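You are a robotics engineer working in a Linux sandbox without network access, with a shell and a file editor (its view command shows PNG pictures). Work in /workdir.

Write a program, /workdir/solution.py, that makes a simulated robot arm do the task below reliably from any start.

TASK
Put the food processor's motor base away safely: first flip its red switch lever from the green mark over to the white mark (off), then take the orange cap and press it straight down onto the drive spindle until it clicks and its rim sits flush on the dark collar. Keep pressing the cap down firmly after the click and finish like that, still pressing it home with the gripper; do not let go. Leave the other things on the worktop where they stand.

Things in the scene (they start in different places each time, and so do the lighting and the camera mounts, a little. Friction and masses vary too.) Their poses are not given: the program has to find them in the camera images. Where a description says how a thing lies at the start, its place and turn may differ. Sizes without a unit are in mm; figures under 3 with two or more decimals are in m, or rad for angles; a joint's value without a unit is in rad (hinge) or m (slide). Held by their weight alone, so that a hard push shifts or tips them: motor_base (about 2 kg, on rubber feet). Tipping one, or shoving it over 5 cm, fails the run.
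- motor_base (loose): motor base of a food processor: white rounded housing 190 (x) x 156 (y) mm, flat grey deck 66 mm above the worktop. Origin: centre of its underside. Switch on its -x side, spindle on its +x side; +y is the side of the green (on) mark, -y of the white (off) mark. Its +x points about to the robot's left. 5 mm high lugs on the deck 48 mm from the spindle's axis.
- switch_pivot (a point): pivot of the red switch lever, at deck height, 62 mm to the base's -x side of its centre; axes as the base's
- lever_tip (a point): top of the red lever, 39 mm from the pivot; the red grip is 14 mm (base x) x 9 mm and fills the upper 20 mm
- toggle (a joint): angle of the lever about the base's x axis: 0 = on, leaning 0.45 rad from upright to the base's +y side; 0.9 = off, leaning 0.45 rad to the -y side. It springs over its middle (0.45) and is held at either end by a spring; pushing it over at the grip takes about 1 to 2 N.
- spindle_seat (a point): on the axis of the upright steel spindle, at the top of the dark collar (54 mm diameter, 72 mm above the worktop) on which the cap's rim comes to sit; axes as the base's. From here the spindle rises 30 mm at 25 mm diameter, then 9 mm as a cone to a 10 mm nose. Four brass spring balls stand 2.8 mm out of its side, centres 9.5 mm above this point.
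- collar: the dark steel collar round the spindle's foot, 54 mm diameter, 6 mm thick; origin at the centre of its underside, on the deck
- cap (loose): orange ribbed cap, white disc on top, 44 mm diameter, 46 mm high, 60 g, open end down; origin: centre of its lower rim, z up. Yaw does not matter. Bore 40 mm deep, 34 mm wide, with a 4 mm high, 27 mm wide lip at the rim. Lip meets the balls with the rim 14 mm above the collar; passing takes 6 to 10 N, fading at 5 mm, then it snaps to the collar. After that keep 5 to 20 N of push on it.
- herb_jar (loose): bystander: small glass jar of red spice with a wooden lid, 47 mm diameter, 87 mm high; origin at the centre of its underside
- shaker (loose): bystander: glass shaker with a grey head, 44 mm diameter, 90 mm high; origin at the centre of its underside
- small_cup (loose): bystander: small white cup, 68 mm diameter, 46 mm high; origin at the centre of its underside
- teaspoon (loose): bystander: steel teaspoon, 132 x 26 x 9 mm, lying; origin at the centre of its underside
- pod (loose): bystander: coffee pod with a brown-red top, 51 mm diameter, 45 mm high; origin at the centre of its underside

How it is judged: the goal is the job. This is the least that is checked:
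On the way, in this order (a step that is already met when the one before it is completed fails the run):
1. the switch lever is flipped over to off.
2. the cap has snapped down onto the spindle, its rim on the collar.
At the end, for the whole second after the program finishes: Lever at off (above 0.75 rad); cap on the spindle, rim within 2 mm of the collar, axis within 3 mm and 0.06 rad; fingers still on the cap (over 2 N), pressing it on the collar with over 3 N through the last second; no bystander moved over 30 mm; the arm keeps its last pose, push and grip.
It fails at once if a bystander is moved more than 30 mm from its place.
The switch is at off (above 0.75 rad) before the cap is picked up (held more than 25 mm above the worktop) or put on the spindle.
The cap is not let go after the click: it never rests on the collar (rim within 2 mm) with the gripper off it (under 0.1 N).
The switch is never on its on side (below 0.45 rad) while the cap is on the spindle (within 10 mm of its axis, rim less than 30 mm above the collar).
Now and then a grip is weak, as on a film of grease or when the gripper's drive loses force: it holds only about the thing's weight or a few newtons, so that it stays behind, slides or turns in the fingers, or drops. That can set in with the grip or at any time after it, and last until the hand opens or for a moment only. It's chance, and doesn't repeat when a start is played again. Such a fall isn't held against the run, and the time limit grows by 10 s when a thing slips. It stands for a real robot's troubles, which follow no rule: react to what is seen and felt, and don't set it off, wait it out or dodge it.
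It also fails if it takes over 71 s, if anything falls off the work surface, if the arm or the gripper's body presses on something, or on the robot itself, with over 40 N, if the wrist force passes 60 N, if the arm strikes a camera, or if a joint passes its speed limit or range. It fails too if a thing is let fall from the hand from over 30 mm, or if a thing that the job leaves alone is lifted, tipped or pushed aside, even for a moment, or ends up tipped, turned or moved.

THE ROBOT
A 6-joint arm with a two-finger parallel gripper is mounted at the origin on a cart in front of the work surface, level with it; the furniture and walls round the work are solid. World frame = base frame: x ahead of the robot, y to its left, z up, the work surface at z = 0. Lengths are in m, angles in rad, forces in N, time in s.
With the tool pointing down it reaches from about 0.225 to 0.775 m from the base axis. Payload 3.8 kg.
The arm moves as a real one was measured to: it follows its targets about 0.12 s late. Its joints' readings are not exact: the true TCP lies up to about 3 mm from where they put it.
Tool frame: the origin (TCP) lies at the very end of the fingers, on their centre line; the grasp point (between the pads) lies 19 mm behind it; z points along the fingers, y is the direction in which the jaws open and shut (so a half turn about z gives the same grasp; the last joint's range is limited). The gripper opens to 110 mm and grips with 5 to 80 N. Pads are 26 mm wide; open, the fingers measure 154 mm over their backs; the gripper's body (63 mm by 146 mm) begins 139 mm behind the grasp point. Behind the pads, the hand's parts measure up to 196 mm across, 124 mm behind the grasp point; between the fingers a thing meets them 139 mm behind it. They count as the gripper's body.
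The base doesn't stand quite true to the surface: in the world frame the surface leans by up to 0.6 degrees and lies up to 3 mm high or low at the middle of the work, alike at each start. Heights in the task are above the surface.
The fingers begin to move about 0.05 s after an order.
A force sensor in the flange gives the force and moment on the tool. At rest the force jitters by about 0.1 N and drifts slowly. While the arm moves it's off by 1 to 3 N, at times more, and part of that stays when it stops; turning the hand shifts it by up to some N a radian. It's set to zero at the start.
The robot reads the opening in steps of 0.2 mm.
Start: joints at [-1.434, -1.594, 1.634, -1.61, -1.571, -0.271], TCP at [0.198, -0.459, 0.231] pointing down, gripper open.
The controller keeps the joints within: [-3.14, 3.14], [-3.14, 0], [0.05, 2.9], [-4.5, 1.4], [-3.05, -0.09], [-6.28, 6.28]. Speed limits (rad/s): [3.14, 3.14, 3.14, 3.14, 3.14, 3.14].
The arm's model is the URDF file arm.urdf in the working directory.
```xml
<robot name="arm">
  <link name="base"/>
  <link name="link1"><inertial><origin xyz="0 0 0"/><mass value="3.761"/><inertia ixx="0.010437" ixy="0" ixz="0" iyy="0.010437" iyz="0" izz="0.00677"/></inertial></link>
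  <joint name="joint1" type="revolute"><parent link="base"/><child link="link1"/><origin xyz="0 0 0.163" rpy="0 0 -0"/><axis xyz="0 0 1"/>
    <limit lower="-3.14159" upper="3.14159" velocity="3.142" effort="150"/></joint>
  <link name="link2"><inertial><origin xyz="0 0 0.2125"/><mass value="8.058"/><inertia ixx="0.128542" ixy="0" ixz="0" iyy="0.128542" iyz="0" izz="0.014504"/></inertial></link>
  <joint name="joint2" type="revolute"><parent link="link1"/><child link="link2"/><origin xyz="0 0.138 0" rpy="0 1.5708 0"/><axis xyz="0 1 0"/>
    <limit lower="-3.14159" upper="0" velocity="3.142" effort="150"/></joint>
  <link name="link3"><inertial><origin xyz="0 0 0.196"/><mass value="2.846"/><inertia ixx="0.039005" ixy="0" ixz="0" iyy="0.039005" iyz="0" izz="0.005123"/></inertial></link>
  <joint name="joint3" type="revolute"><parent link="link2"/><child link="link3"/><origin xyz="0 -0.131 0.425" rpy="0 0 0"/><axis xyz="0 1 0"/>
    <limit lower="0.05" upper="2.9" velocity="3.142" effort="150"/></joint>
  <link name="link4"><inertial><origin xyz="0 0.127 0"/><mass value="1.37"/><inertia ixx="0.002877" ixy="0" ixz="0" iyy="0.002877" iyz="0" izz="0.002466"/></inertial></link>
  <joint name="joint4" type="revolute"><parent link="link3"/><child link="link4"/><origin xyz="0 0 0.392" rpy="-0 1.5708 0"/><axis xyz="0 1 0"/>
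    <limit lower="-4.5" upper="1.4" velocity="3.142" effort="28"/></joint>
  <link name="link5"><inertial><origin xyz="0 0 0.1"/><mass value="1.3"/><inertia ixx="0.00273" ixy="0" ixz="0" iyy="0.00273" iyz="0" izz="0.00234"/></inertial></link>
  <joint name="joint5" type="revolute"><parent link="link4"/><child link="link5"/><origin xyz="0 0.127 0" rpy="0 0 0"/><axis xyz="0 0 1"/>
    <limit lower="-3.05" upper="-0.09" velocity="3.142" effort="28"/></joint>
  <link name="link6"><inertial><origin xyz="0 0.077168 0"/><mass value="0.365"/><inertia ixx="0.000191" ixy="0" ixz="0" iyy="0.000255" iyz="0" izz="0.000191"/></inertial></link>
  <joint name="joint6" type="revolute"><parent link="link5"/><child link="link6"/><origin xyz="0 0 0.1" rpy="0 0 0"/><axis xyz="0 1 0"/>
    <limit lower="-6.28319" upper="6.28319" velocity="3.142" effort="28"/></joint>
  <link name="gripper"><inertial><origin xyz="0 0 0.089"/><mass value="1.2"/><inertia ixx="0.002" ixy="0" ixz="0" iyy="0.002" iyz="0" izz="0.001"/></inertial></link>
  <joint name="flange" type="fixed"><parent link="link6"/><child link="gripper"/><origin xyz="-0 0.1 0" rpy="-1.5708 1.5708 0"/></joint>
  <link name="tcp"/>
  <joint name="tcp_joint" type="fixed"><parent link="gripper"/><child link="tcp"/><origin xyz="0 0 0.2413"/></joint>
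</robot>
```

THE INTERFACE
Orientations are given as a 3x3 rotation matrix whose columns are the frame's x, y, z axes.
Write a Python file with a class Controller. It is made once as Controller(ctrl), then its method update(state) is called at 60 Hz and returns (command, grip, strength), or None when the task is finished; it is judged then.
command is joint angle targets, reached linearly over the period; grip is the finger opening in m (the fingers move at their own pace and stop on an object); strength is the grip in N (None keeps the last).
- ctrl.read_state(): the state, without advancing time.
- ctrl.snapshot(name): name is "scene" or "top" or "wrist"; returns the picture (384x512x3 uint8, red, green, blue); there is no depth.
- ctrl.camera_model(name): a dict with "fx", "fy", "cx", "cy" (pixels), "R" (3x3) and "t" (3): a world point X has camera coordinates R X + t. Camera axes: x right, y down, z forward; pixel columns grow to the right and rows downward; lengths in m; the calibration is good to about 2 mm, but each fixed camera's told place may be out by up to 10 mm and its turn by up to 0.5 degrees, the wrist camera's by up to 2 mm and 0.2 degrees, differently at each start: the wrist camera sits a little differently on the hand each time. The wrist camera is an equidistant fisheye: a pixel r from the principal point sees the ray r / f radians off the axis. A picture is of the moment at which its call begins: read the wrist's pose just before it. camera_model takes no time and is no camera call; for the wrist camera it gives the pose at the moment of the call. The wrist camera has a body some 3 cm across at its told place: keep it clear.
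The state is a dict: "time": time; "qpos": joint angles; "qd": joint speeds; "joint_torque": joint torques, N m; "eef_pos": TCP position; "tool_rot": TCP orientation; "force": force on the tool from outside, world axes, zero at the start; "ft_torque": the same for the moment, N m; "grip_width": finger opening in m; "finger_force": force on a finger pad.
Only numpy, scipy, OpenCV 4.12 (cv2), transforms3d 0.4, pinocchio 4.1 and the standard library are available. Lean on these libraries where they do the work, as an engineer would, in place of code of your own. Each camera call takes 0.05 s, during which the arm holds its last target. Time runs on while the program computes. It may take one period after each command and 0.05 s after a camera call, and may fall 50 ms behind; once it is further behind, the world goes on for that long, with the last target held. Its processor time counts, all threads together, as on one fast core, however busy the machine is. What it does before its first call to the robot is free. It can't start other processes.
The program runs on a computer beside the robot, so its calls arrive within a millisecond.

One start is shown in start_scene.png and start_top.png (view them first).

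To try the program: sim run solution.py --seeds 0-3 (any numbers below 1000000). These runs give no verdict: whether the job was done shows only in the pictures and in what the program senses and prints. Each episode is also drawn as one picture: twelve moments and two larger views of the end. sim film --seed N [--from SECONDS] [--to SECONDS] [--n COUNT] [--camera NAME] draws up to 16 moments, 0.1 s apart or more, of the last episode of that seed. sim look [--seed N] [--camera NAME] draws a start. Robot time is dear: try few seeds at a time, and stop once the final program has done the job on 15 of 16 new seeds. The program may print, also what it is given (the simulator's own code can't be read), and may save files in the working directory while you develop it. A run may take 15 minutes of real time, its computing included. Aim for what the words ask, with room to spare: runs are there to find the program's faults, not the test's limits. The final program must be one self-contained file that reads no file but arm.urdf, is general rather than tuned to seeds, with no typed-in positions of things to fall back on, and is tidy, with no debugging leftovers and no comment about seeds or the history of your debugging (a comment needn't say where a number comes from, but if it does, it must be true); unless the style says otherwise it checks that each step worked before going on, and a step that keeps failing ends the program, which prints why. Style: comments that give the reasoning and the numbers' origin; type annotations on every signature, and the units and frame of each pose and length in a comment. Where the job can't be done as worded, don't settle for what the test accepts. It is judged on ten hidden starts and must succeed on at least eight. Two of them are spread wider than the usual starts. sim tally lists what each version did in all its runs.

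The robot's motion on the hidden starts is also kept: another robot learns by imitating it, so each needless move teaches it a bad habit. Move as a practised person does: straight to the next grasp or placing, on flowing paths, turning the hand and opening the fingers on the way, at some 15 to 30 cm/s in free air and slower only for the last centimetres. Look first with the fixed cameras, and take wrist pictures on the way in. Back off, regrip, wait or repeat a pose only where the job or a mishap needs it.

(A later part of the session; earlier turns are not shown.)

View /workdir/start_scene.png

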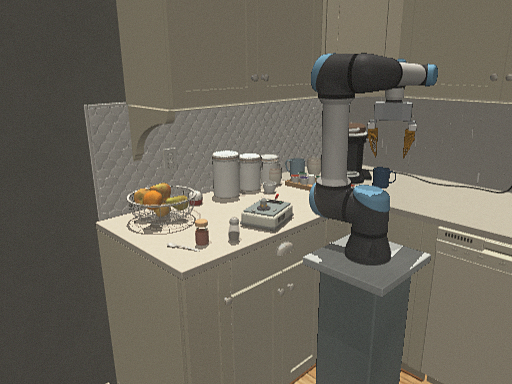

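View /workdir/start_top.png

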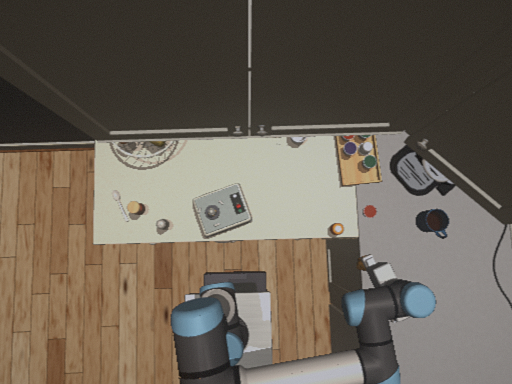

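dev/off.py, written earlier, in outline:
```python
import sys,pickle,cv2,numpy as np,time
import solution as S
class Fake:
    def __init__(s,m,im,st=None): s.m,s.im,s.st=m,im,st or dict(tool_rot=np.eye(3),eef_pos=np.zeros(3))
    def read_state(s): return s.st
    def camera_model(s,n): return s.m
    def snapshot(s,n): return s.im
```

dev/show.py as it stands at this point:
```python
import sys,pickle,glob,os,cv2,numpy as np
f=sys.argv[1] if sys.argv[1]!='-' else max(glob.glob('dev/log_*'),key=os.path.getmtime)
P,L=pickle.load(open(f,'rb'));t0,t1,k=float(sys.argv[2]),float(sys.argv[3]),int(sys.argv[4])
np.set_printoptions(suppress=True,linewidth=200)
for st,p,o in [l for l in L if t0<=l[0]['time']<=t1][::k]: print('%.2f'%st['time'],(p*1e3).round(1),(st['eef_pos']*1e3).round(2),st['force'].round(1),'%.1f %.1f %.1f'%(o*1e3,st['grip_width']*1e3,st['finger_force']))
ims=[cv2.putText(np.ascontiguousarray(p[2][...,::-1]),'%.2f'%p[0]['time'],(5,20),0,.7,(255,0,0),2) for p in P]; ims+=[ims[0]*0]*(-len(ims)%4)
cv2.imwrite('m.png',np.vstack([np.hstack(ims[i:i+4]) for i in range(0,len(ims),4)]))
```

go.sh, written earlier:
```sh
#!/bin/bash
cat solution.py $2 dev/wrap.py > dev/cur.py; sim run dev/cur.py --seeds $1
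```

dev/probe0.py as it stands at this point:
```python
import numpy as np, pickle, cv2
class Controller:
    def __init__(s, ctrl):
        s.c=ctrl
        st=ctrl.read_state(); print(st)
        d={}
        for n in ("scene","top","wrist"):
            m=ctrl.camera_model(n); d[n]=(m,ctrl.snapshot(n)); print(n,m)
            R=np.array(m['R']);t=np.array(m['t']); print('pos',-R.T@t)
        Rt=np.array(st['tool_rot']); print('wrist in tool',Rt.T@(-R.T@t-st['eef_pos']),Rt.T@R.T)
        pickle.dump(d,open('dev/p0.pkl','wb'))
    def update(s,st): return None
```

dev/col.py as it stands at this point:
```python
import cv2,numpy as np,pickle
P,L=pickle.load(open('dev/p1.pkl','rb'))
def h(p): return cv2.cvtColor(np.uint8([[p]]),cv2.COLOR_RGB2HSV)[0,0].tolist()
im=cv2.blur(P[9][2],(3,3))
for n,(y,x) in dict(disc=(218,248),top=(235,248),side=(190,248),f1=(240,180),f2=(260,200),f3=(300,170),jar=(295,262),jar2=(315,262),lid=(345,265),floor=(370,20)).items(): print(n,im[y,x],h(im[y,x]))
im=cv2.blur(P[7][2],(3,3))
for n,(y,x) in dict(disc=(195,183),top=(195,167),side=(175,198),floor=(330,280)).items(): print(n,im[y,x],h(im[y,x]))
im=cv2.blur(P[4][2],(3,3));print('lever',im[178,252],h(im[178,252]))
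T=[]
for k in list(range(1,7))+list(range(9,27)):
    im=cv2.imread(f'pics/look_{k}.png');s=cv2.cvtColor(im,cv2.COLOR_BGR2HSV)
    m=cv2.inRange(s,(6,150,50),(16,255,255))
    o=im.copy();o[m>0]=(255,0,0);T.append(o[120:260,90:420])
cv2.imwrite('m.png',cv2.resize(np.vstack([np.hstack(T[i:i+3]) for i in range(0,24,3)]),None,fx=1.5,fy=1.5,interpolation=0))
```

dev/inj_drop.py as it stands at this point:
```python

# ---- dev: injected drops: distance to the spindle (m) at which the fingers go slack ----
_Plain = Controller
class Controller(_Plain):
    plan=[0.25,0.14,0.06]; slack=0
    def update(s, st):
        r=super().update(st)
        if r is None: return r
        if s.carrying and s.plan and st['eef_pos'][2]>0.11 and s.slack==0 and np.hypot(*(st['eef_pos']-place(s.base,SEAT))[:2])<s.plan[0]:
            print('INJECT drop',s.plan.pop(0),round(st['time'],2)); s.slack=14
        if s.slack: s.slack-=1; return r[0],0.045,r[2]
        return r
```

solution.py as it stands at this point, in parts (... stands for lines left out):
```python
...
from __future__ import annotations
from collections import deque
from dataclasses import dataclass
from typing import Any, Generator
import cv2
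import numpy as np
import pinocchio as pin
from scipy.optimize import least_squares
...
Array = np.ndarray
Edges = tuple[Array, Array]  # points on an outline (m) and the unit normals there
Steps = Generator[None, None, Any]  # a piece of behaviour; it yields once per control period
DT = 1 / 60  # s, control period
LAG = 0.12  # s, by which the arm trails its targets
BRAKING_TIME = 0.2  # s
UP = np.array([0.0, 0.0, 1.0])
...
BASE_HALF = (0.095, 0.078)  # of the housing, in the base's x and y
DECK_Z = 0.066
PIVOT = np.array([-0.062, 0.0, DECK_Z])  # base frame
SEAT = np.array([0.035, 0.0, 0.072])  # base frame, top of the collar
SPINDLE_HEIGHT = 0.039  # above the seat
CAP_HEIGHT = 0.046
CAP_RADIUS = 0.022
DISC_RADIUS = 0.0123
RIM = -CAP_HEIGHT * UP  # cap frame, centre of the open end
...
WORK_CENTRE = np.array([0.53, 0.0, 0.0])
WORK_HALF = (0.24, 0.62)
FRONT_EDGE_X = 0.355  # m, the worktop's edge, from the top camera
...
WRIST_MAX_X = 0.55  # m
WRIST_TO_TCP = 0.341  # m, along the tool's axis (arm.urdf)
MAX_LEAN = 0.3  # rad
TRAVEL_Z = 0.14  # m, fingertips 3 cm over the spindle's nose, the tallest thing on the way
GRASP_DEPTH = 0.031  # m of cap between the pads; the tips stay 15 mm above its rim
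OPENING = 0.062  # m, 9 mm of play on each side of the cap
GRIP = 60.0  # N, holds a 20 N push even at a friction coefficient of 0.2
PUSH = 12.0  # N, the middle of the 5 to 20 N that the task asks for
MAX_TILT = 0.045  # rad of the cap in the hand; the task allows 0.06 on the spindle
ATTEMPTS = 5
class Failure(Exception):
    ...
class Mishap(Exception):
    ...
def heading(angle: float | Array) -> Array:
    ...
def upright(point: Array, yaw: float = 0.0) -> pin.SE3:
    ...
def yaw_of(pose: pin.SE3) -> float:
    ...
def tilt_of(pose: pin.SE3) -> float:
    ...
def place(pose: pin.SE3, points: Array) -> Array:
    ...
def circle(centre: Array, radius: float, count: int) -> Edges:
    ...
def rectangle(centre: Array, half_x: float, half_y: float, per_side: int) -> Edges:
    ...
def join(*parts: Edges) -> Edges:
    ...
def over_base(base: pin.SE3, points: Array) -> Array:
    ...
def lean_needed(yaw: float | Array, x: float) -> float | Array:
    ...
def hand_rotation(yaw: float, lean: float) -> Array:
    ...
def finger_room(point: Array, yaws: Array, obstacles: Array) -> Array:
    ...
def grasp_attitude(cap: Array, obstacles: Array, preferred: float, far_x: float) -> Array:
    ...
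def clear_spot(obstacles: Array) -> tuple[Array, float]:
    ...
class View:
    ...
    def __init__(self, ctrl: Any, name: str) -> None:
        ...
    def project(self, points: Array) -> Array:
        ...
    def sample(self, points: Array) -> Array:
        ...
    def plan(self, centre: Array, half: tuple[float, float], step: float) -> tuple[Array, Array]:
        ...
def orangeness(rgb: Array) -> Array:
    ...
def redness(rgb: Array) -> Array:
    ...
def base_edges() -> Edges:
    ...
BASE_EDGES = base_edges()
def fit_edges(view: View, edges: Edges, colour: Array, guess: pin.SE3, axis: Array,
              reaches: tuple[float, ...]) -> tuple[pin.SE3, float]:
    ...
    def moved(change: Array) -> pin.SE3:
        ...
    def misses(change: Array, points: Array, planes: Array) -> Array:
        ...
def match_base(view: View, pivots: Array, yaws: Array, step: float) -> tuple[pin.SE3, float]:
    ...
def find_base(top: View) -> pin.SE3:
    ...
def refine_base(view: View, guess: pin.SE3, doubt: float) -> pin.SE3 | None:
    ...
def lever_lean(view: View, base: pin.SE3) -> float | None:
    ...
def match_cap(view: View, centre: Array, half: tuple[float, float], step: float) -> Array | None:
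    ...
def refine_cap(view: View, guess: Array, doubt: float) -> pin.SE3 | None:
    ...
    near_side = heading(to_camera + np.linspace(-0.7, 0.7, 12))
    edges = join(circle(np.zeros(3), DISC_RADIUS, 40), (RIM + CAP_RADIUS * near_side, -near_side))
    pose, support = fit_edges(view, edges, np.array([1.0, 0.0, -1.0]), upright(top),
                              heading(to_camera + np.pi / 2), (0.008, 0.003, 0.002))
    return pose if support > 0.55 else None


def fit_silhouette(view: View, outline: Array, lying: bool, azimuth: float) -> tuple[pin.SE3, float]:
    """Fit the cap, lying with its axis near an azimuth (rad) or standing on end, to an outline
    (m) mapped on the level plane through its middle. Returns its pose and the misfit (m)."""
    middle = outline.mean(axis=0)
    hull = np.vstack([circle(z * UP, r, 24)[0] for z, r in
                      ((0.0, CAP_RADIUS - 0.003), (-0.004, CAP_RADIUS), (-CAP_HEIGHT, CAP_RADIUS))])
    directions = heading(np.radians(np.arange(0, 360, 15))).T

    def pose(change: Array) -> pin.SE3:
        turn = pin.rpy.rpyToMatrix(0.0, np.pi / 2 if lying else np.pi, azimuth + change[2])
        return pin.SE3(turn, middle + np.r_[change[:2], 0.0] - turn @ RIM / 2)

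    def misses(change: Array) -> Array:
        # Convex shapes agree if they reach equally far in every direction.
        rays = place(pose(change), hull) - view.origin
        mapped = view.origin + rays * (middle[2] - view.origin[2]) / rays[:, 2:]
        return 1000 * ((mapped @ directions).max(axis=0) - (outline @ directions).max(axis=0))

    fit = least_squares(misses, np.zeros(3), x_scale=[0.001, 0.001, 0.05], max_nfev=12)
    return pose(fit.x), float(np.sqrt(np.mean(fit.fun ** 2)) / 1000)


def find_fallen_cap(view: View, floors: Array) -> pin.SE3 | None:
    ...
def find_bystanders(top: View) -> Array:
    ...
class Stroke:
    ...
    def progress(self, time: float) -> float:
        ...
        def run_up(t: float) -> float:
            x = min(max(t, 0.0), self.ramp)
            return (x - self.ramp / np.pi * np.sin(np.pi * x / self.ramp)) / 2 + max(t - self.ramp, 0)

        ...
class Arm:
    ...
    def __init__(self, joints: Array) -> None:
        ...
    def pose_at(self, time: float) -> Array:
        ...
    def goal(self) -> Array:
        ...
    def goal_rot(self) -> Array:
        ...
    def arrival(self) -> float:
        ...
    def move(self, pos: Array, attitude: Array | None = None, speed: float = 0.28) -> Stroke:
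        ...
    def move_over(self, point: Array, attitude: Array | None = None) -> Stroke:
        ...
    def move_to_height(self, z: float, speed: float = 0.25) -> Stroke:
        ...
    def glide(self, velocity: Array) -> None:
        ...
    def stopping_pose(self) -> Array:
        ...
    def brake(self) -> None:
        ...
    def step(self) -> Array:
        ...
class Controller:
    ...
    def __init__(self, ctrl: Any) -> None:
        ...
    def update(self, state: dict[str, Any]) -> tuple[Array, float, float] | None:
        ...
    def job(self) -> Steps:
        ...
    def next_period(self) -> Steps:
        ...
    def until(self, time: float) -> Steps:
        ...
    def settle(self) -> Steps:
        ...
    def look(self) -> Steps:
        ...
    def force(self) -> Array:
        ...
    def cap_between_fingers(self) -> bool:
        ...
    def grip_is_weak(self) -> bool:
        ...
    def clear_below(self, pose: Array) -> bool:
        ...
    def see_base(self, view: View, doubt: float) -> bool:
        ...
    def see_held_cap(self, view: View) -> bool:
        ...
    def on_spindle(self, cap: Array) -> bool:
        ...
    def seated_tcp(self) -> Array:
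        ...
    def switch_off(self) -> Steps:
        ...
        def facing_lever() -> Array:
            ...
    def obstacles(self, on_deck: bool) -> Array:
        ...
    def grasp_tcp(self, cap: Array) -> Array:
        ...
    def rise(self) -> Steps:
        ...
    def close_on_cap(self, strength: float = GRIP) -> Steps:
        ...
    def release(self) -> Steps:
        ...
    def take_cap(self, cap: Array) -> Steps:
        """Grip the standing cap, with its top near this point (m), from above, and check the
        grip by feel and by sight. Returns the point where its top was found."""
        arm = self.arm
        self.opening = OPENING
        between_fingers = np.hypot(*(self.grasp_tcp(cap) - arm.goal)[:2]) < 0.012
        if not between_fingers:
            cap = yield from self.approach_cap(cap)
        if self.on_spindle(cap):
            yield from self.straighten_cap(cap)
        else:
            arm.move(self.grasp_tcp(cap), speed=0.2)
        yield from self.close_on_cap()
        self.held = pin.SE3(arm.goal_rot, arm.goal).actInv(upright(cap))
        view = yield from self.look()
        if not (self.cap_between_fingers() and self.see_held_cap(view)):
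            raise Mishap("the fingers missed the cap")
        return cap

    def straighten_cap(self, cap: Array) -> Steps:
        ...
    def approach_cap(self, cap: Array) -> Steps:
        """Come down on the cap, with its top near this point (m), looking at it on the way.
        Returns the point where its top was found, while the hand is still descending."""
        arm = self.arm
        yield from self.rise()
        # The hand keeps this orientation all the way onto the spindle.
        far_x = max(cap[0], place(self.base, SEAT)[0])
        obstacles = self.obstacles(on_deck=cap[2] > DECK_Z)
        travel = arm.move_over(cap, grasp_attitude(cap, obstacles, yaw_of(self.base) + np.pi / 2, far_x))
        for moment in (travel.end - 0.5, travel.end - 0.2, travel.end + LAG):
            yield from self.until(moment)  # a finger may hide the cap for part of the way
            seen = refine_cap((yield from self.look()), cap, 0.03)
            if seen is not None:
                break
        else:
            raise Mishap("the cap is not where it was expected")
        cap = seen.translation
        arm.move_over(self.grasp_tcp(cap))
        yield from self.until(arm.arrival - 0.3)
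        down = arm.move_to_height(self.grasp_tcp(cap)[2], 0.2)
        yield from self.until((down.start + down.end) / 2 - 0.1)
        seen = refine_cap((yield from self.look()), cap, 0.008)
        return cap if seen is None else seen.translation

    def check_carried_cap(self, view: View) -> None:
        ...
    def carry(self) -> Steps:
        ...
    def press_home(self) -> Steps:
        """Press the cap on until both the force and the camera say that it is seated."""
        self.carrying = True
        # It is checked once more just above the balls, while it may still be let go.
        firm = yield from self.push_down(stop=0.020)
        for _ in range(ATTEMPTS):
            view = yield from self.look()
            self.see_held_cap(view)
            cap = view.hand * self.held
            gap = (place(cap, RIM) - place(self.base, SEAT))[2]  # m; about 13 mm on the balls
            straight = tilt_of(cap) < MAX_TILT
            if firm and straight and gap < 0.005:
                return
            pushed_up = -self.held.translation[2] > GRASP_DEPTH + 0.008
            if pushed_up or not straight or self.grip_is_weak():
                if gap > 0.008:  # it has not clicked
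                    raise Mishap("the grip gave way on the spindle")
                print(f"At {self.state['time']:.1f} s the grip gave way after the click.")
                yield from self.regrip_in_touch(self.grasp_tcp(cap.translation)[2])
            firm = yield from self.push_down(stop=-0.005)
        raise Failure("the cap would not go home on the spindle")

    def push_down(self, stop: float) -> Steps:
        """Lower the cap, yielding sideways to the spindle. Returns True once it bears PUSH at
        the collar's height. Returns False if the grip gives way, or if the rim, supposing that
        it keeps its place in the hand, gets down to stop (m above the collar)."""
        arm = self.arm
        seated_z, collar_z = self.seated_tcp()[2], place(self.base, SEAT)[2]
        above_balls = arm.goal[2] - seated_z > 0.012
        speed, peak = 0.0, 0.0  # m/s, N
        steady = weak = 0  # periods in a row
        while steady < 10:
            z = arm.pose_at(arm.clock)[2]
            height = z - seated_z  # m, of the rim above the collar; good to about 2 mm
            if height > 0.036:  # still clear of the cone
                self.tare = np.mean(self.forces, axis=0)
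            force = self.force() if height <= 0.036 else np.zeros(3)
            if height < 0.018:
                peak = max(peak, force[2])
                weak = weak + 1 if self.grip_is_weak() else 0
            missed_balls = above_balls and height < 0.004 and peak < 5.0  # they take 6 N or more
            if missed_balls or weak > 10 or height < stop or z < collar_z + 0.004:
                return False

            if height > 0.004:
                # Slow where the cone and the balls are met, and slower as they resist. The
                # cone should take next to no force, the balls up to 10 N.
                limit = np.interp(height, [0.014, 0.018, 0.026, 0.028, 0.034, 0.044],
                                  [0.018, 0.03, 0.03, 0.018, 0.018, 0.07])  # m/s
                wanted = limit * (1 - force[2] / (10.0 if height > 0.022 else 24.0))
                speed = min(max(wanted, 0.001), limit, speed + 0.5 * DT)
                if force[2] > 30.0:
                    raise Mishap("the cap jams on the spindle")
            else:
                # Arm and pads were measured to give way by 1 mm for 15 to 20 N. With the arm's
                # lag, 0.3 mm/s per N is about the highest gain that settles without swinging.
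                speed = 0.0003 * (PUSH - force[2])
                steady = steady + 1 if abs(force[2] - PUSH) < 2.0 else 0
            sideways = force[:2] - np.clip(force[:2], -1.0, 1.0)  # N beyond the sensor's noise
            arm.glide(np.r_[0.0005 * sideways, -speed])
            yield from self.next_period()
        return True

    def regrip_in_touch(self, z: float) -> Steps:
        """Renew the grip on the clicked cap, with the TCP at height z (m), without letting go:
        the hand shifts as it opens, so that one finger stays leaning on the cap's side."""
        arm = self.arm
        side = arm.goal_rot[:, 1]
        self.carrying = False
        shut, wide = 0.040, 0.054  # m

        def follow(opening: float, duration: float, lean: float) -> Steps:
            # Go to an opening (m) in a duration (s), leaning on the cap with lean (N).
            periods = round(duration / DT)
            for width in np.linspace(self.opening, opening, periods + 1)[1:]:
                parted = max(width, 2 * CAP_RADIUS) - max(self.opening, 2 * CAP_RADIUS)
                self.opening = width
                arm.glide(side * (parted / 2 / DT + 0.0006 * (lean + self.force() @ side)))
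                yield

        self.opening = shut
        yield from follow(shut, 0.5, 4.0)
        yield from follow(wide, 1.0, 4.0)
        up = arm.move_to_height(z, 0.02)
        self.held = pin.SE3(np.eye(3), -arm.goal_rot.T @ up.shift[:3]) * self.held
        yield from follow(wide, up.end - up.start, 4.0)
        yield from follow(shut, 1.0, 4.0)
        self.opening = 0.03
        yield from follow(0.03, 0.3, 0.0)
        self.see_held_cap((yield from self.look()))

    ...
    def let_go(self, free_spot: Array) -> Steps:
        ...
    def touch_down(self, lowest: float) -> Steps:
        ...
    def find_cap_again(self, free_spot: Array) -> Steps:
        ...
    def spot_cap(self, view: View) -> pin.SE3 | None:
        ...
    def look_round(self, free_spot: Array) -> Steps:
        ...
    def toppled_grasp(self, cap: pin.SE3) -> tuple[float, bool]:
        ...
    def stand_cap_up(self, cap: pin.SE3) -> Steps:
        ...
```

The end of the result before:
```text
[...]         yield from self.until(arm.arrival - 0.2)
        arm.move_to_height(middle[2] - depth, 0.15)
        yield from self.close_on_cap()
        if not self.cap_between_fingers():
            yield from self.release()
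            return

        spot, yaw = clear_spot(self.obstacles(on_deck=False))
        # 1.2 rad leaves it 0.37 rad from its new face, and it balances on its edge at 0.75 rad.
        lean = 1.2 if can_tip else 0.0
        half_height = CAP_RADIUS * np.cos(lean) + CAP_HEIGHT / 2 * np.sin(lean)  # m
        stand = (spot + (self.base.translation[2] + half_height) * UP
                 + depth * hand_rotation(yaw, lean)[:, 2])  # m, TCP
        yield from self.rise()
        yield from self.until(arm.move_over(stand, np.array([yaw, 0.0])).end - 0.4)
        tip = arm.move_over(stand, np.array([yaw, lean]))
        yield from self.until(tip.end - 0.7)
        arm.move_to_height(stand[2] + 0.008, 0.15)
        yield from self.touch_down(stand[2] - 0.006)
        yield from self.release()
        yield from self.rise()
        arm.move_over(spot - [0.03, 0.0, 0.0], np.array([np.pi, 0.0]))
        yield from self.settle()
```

```bash
cd /workdir; python3 - <<'E'
s=open('solution.py').read()
def rep(a,b):
    global s
    assert s.count(a)==1,a
    s=s.replace(a,b)
rep('''        # It is checked once more just above the balls, while it may still be let go.
        firm = yield from self.push_down(stop=0.020)
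        for _ in range(ATTEMPTS):
            view''','''        # It is checked once more just above the balls, while it may still be let go.
        checkpoint, beyond_seat = 0.020, -0.005  # m, of the rim above the collar
        stop = checkpoint
        for _ in range(2 * ATTEMPTS):
            firm = yield from self.push_down(stop)
            view''')
rep('''            if firm and straight and gap < 0.005:
''','''            if firm and straight and gap < 0.005 and self.force()[2] > PUSH - 3.0:
''')
rep('''            firm = yield from self.push_down(stop=-0.005)
''','''            stop = checkpoint if gap > checkpoint + 0.008 else beyond_seat
''')
rep('''                weak = weak + 1 if self.grip_is_weak() else 0
            missed_balls = above_balls and height < 0.004 and peak < 5.0  # they take 6 N or more
            if missed_balls or weak > 10 or height < stop or z < collar_z + 0.004:
                return False
''','''            # A grip that came back may have left the cap anywhere in the hand. One that stays
            # weak can still lower it onto the spindle, but cannot press it.
            came_back = weak > 0 and not self.grip_is_weak()
            weak = weak + 1 if self.grip_is_weak() else 0
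            missed_balls = above_balls and height < 0.004 and peak < 5.0  # they take 6 N or more
            gave_way = came_back or missed_balls or (weak > 10 and height < 0.018)
            if gave_way or height < stop or z < collar_z + 0.004:
                return False
''')
rep('''        between_fingers = np.hypot(*(self.grasp_tcp(cap) - arm.goal)[:2]) < 0.012
        if not between_fingers:
''','''        within_reach = np.hypot(*(cap - arm.goal)[:2]) < 0.012 and arm.goal[2] < cap[2]
        if not within_reach:
''')
rep('''        obstacles = self.obstacles(on_deck=cap[2] > DECK_Z)
        travel = arm.move_over(cap, grasp_attitude(cap, obstacles, yaw_of(self.base) + np.pi / 2, far_x))
''','''        attitude = grasp_attitude(cap, self.obstacles(on_deck=cap[2] > DECK_Z),
                                  yaw_of(self.base) + np.pi / 2, far_x)
        travel = arm.move_over(cap, attitude)
''')
rep('''def fit_silhouette(view: View, outline: Array, lying: bool, azimuth: float) -> tuple[pin.SE3, float]:
''','''def fit_silhouette(view: View, outline: Array, lying: bool,
                   azimuth: float) -> tuple[pin.SE3, float]:
''')
rep('''            x = min(max(t, 0.0), self.ramp)
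            return (x - self.ramp / np.pi * np.sin(np.pi * x / self.ramp)) / 2 + max(t - self.ramp, 0)
''','''            phase = np.pi * min(max(t / self.ramp, 0.0), 1.0)
            return self.ramp * (phase - np.sin(phase)) / (2 * np.pi) + max(t - self.ramp, 0.0)
''')
rep("follow(shut, 0.5, 4.0)","follow(shut, 0.7, 4.0)")
rep("0.0006 * (lean","0.0008 * (lean")
open('solution.py','w').write(s)
E
cat > dev/marg.py <<'E'
import sys;sys.path.insert(0,'dev')
from off import *
from solution import *
d=pickle.load(open('dev/p0.pkl','rb'))
for gain,tint in ((1,(1,1,1)),(.5,(1,1,1)),(1.35,(1,1,1)),(1,(1.1,1,.8)),(1,(.85,1,1.15))):
  R=[];bad=0
  for k in list(range(1,7))+list(range(9,27)):
    im0=cv2.imread(f'pics/look_{k}.png')[...,::-1];im=np.clip(im0*gain*np.array(tint),0,255).astype(np.uint8);v=View(Fake(d['top'][0],im),'top');v0=View(Fake(d['top'][0],np.ascontiguousarray(im0)),'top')
    c0=match_cap(v0,WORK_CENTRE+.046*UP,WORK_HALF,.003)
    rgb,g=v.plan(WORK_CENTRE+.046*UP,WORK_HALF,.003);o=cv2.GaussianBlur(orangeness(rgb),(0,0),2/3);ring=circle(np.zeros(3),.01715,12)[0][:,:2]
    sc=np.sort([np.roll(o,tuple(s),(0,1)) for s in np.rint(ring/.003).astype(int)],0)[1]-np.maximum(o,0);near=np.linalg.norm(g-c0,axis=2)<.03
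    R.append((sc[near].max(),sc[~near].max()))
    try: bad+=np.linalg.norm(find_base(v).translation-find_base(v0).translation)>.008
    except Failure as e: bad+=1
  R=np.array(R);print(gain,tint,'cap min %.2f other max %.2f'%(R[:,0].min(),R[:,1].max()),'base bad',bad)
E
OMP_NUM_THREADS=1 python3 dev/marg.py
cat > dev/inj_drop.py <<'E'

# ---- dev: injected drop when the cap is this near the spindle (m) ----
_Plain = Controller
class Controller(_Plain):
    plan=[PLAN]; slack=0
    def update(s, st):
        r=super().update(st)
        if r is None: return r
        if s.carrying and s.plan and st['eef_pos'][2]>0.11 and s.slack==0 and np.hypot(*(st['eef_pos']-place(s.base,SEAT))[:2])<s.plan[0]:
            print('INJECT drop',s.plan.pop(0),round(st['time'],2)); s.slack=14
        if s.slack: s.slack-=1; return r[0],0.045,r[2]
        return r
E
sed 's/PLAN/0.008/' dev/inj_drop.py > dev/i1.py; dev/go.sh 7 dev/i1.py; python3 dev/show.py - 0 0 1; cp m.png m2.png;  sed 's/PLAN/0.13/' dev/inj_drop.py > dev/i1.py; dev/go.sh 5 dev/i1.py; python3 dev/show.py - 0 0 1
```

```text
1 (1, 1, 1) cap min 0.29 other max 0.14 base bad 0
0.5 (1, 1, 1) cap min 0.27 other max 0.13 base bad 0
1.35 (1, 1, 1) cap min 0.29 other max 0.15 base bad 0
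1 (1.1, 1, 0.8) cap min 0.29 other max 0.18 base bad 0
1 (0.85, 1, 1.15) cap min 0.16 other max 0.10 base bad 0
seed 7: ran (13.56 s, 0.09 s of it while the program computed)
  peaks (forces smoothed over 0.04 s; joint_speed as a share of its limit): {'wrist_N': 10.37, 'joint_speed': 0.24}
  printed:
      base [518.   59.6   0.3] yaw 78.7 sup 0.84
      base [518.8  58.1   0.5] yaw 78.6 sup 0.94
      lever -0.375
      guess [ 391.9 -410.5   46.5] att [165.   0.] room [25.5]
      cap [ 395.6 -413.    49.7] tilt 0.8 sup 1.00 tool [  -3.4 -104.2   90.4] rim [  -3.  -104.7  136.4]
      cap [ 392.9 -412.6   47.6] tilt 0.1 sup 0.96 tool [ 2.9 -0.6 67.3] rim [  3.   -0.5 113.3]
      cap [ 392.5 -411.2   47.6] tilt 0.5 sup 1.00 tool [  0.8   1.2 -30.9] rim [ 0.4  1.2 15.1]
      cap [ 392.5 -411.3   96.5] tilt 0.6 sup 1.00 tool [  0.7   1.2 -30.9] rim [ 0.2  1.2 15.1]
      cap [492.4 -33.9 172.8] tilt 0.7 sup 1.00 tool [  0.6   1.3 -31.3] rim [ 0.   1.3 14.7]
      base [518.1  57.9   0.3] yaw 78.4 sup 0.72
      cap [521.7  81.5 172. ] tilt 0.7 sup 1.00 tool [  0.7   1.2 -31.1] rim [ 0.1  1.2 14.9]
      base [520.1  56.6   1.2] yaw 78.4 sup 0.76
    INJECT drop 0.008 9.39
      push False T 0.4 err(tool) [  0.3   0.1 -42.1] F [-0.3 -0.7  2.1] maxFz 4.5 maxFxy 1.7
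      cap [523.8  91.7 131. ] tilt 3.5 sup 1.00 tool [ 3.5  1.1 -1.5] rim [ 0.7  1.2 44.4]
    At 9.7 s the grip gave way on the spindle.
      cap [534.7 126.2  48.8] tilt 10.2 sup 0.17 tool [ 1.9 37.3 76. ] rim [  9.7  39.8 121.2]
      cap [526.1  91.3 119.2] tilt 0.6 sup 1.00 tool [1.2 1.3 5.6] rim [ 0.7  1.3 51.6]
      lever -0.425
      guess [526.1  91.3 119.2] att [170.   0.] room [-12.5]
      cap [526.1  91.2 119.4] tilt 0.5 sup 1.00 tool [0.9 1.3 8.3] rim [ 0.5  1.3 54.3]
      cap [526.1  91.3 119.3] tilt 0.4 sup 1.00 tool [ 0.8  0.6 17.4] rim [ 0.5  0.6 63.4]
      cap [526.1  92.1 119.5] tilt 0.7 sup 1.00 tool [  1.1   1.1 -31.1] rim [ 0.6  1.2 14.9]
      cap [526.2  92.  119.5] tilt 0.7 sup 1.00 tool [  1.2   1.1 -31. ] rim [ 0.6  1.2 15. ]
      push False T 0.0 err(tool) [ 0.5  1.  -0.3] F [-0.5 -2.   2.6] maxFz 2.6 maxFxy 2.1
      cap [526.1  92.  119.4] tilt 0.7 sup 1.00 tool [  1.2   1.1 -30.9] rim [ 0.6  1.2 15.1]
      push True T 0.6 err(tool) [0.4 0.9 0. ] F [-2.2 -1.4 11. ] maxFz 11.3 maxFxy 2.8
      cap [526.3  91.9 119.2] tilt 0.7 sup 1.00 tool [  1.2   1.1 -31. ] rim [ 0.7  1.2 15. ]
    Done: the switch is off and the cap is pressed home.
    LOG dev/log_233312.pkl t 12.21
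seed 7 drawn, picture: /workdir/pics/film_12_7.png
1 run
0.00 [ 198.3 -459.   231.1] [ 198.3  -459.02  231.1 ] [0. 0. 0.] 0.0 110.4 0.0
seed 5: ran (15.51 s, 0.34 s of it while the program computed)
  peaks (forces smoothed over 0.04 s; joint_speed as a share of its limit): {'wrist_N': 3.59, 'joint_speed': 0.23}
  printed:
      base [510.2 -75.7  -0.5] yaw 81.2 sup 0.85
      base [510.8 -76.9   0. ] yaw 81.2 sup 0.94
      lever -0.375
      guess [466.1 380.7  46. ] att [170.   0.] room [51.1]
      cap [458.9 388.   42.3] tilt 0.0 sup 0.85 tool [ 31.5 107.8  97.8] rim [ 31.5 107.8 143.8]
      cap [460.8 386.   43.9] tilt 0.4 sup 1.00 tool [-1.8 -1.4 68. ] rim [ -1.5  -1.4 114. ]
      cap [460.7 386.1  44.8] tilt 0.1 sup 1.00 tool [  0.1   0.1 -31.7] rim [ 0.1  0.1 14.3]
    At 6.7 s the grip went weak.
      cap [461.5 386.   45. ] tilt 0.0 sup 1.00 tool [ -0.7   0.1 -30. ] rim [-0.7  0.1 16. ]
      lever None
      cap [461.5 386.1  44.9] tilt 0.1 sup 1.00 tool [  0.    0.1 -30.8] rim [-0.1  0.1 15.2]
    At 8.8 s the grip went weak.
      cap [461.4 386.1  45. ] tilt 0.0 sup 1.00 tool [  0.1   0.1 -30.1] rim [ 0.1  0.1 15.9]
      lever None
      cap [461.3 386.2  45. ] tilt 0.0 sup 1.00 tool [  0.1   0.1 -30.9] rim [ 0.1  0.1 15.1]
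      cap [461.4 386.3  97.7] tilt 0.2 sup 1.00 tool [  0.2   0.1 -30.7] rim [ 0.3  0.1 15.3]
      cap [499.8  87.  171.6] tilt 0.5 sup 1.00 tool [  0.4   0.1 -30.3] rim [ 0.7  0.1 15.7]
      base [514.  -77.2   1. ] yaw 81.0 sup 0.82
    INJECT drop 0.13 13.17
    At 13.5 s the cap slipped out of the fingers.
      fallen (array([591.7, 118. ,  23. ]), array([-5.6,  8.3,  0. ]))
      lever -0.375
    The cap has toppled; standing it up.
    Stopped: the cap has rolled too far under the wall cabinet.
    LOG dev/log_233754.pkl t 13.97
seed 5 drawn, picture: /workdir/pics/film_13_5.png
1 run
0.00 [ 198.3 -459.   231.1] [ 198.32 -459.    231.11] [0. 0. 0.] 0.0 110.4 0.0
```

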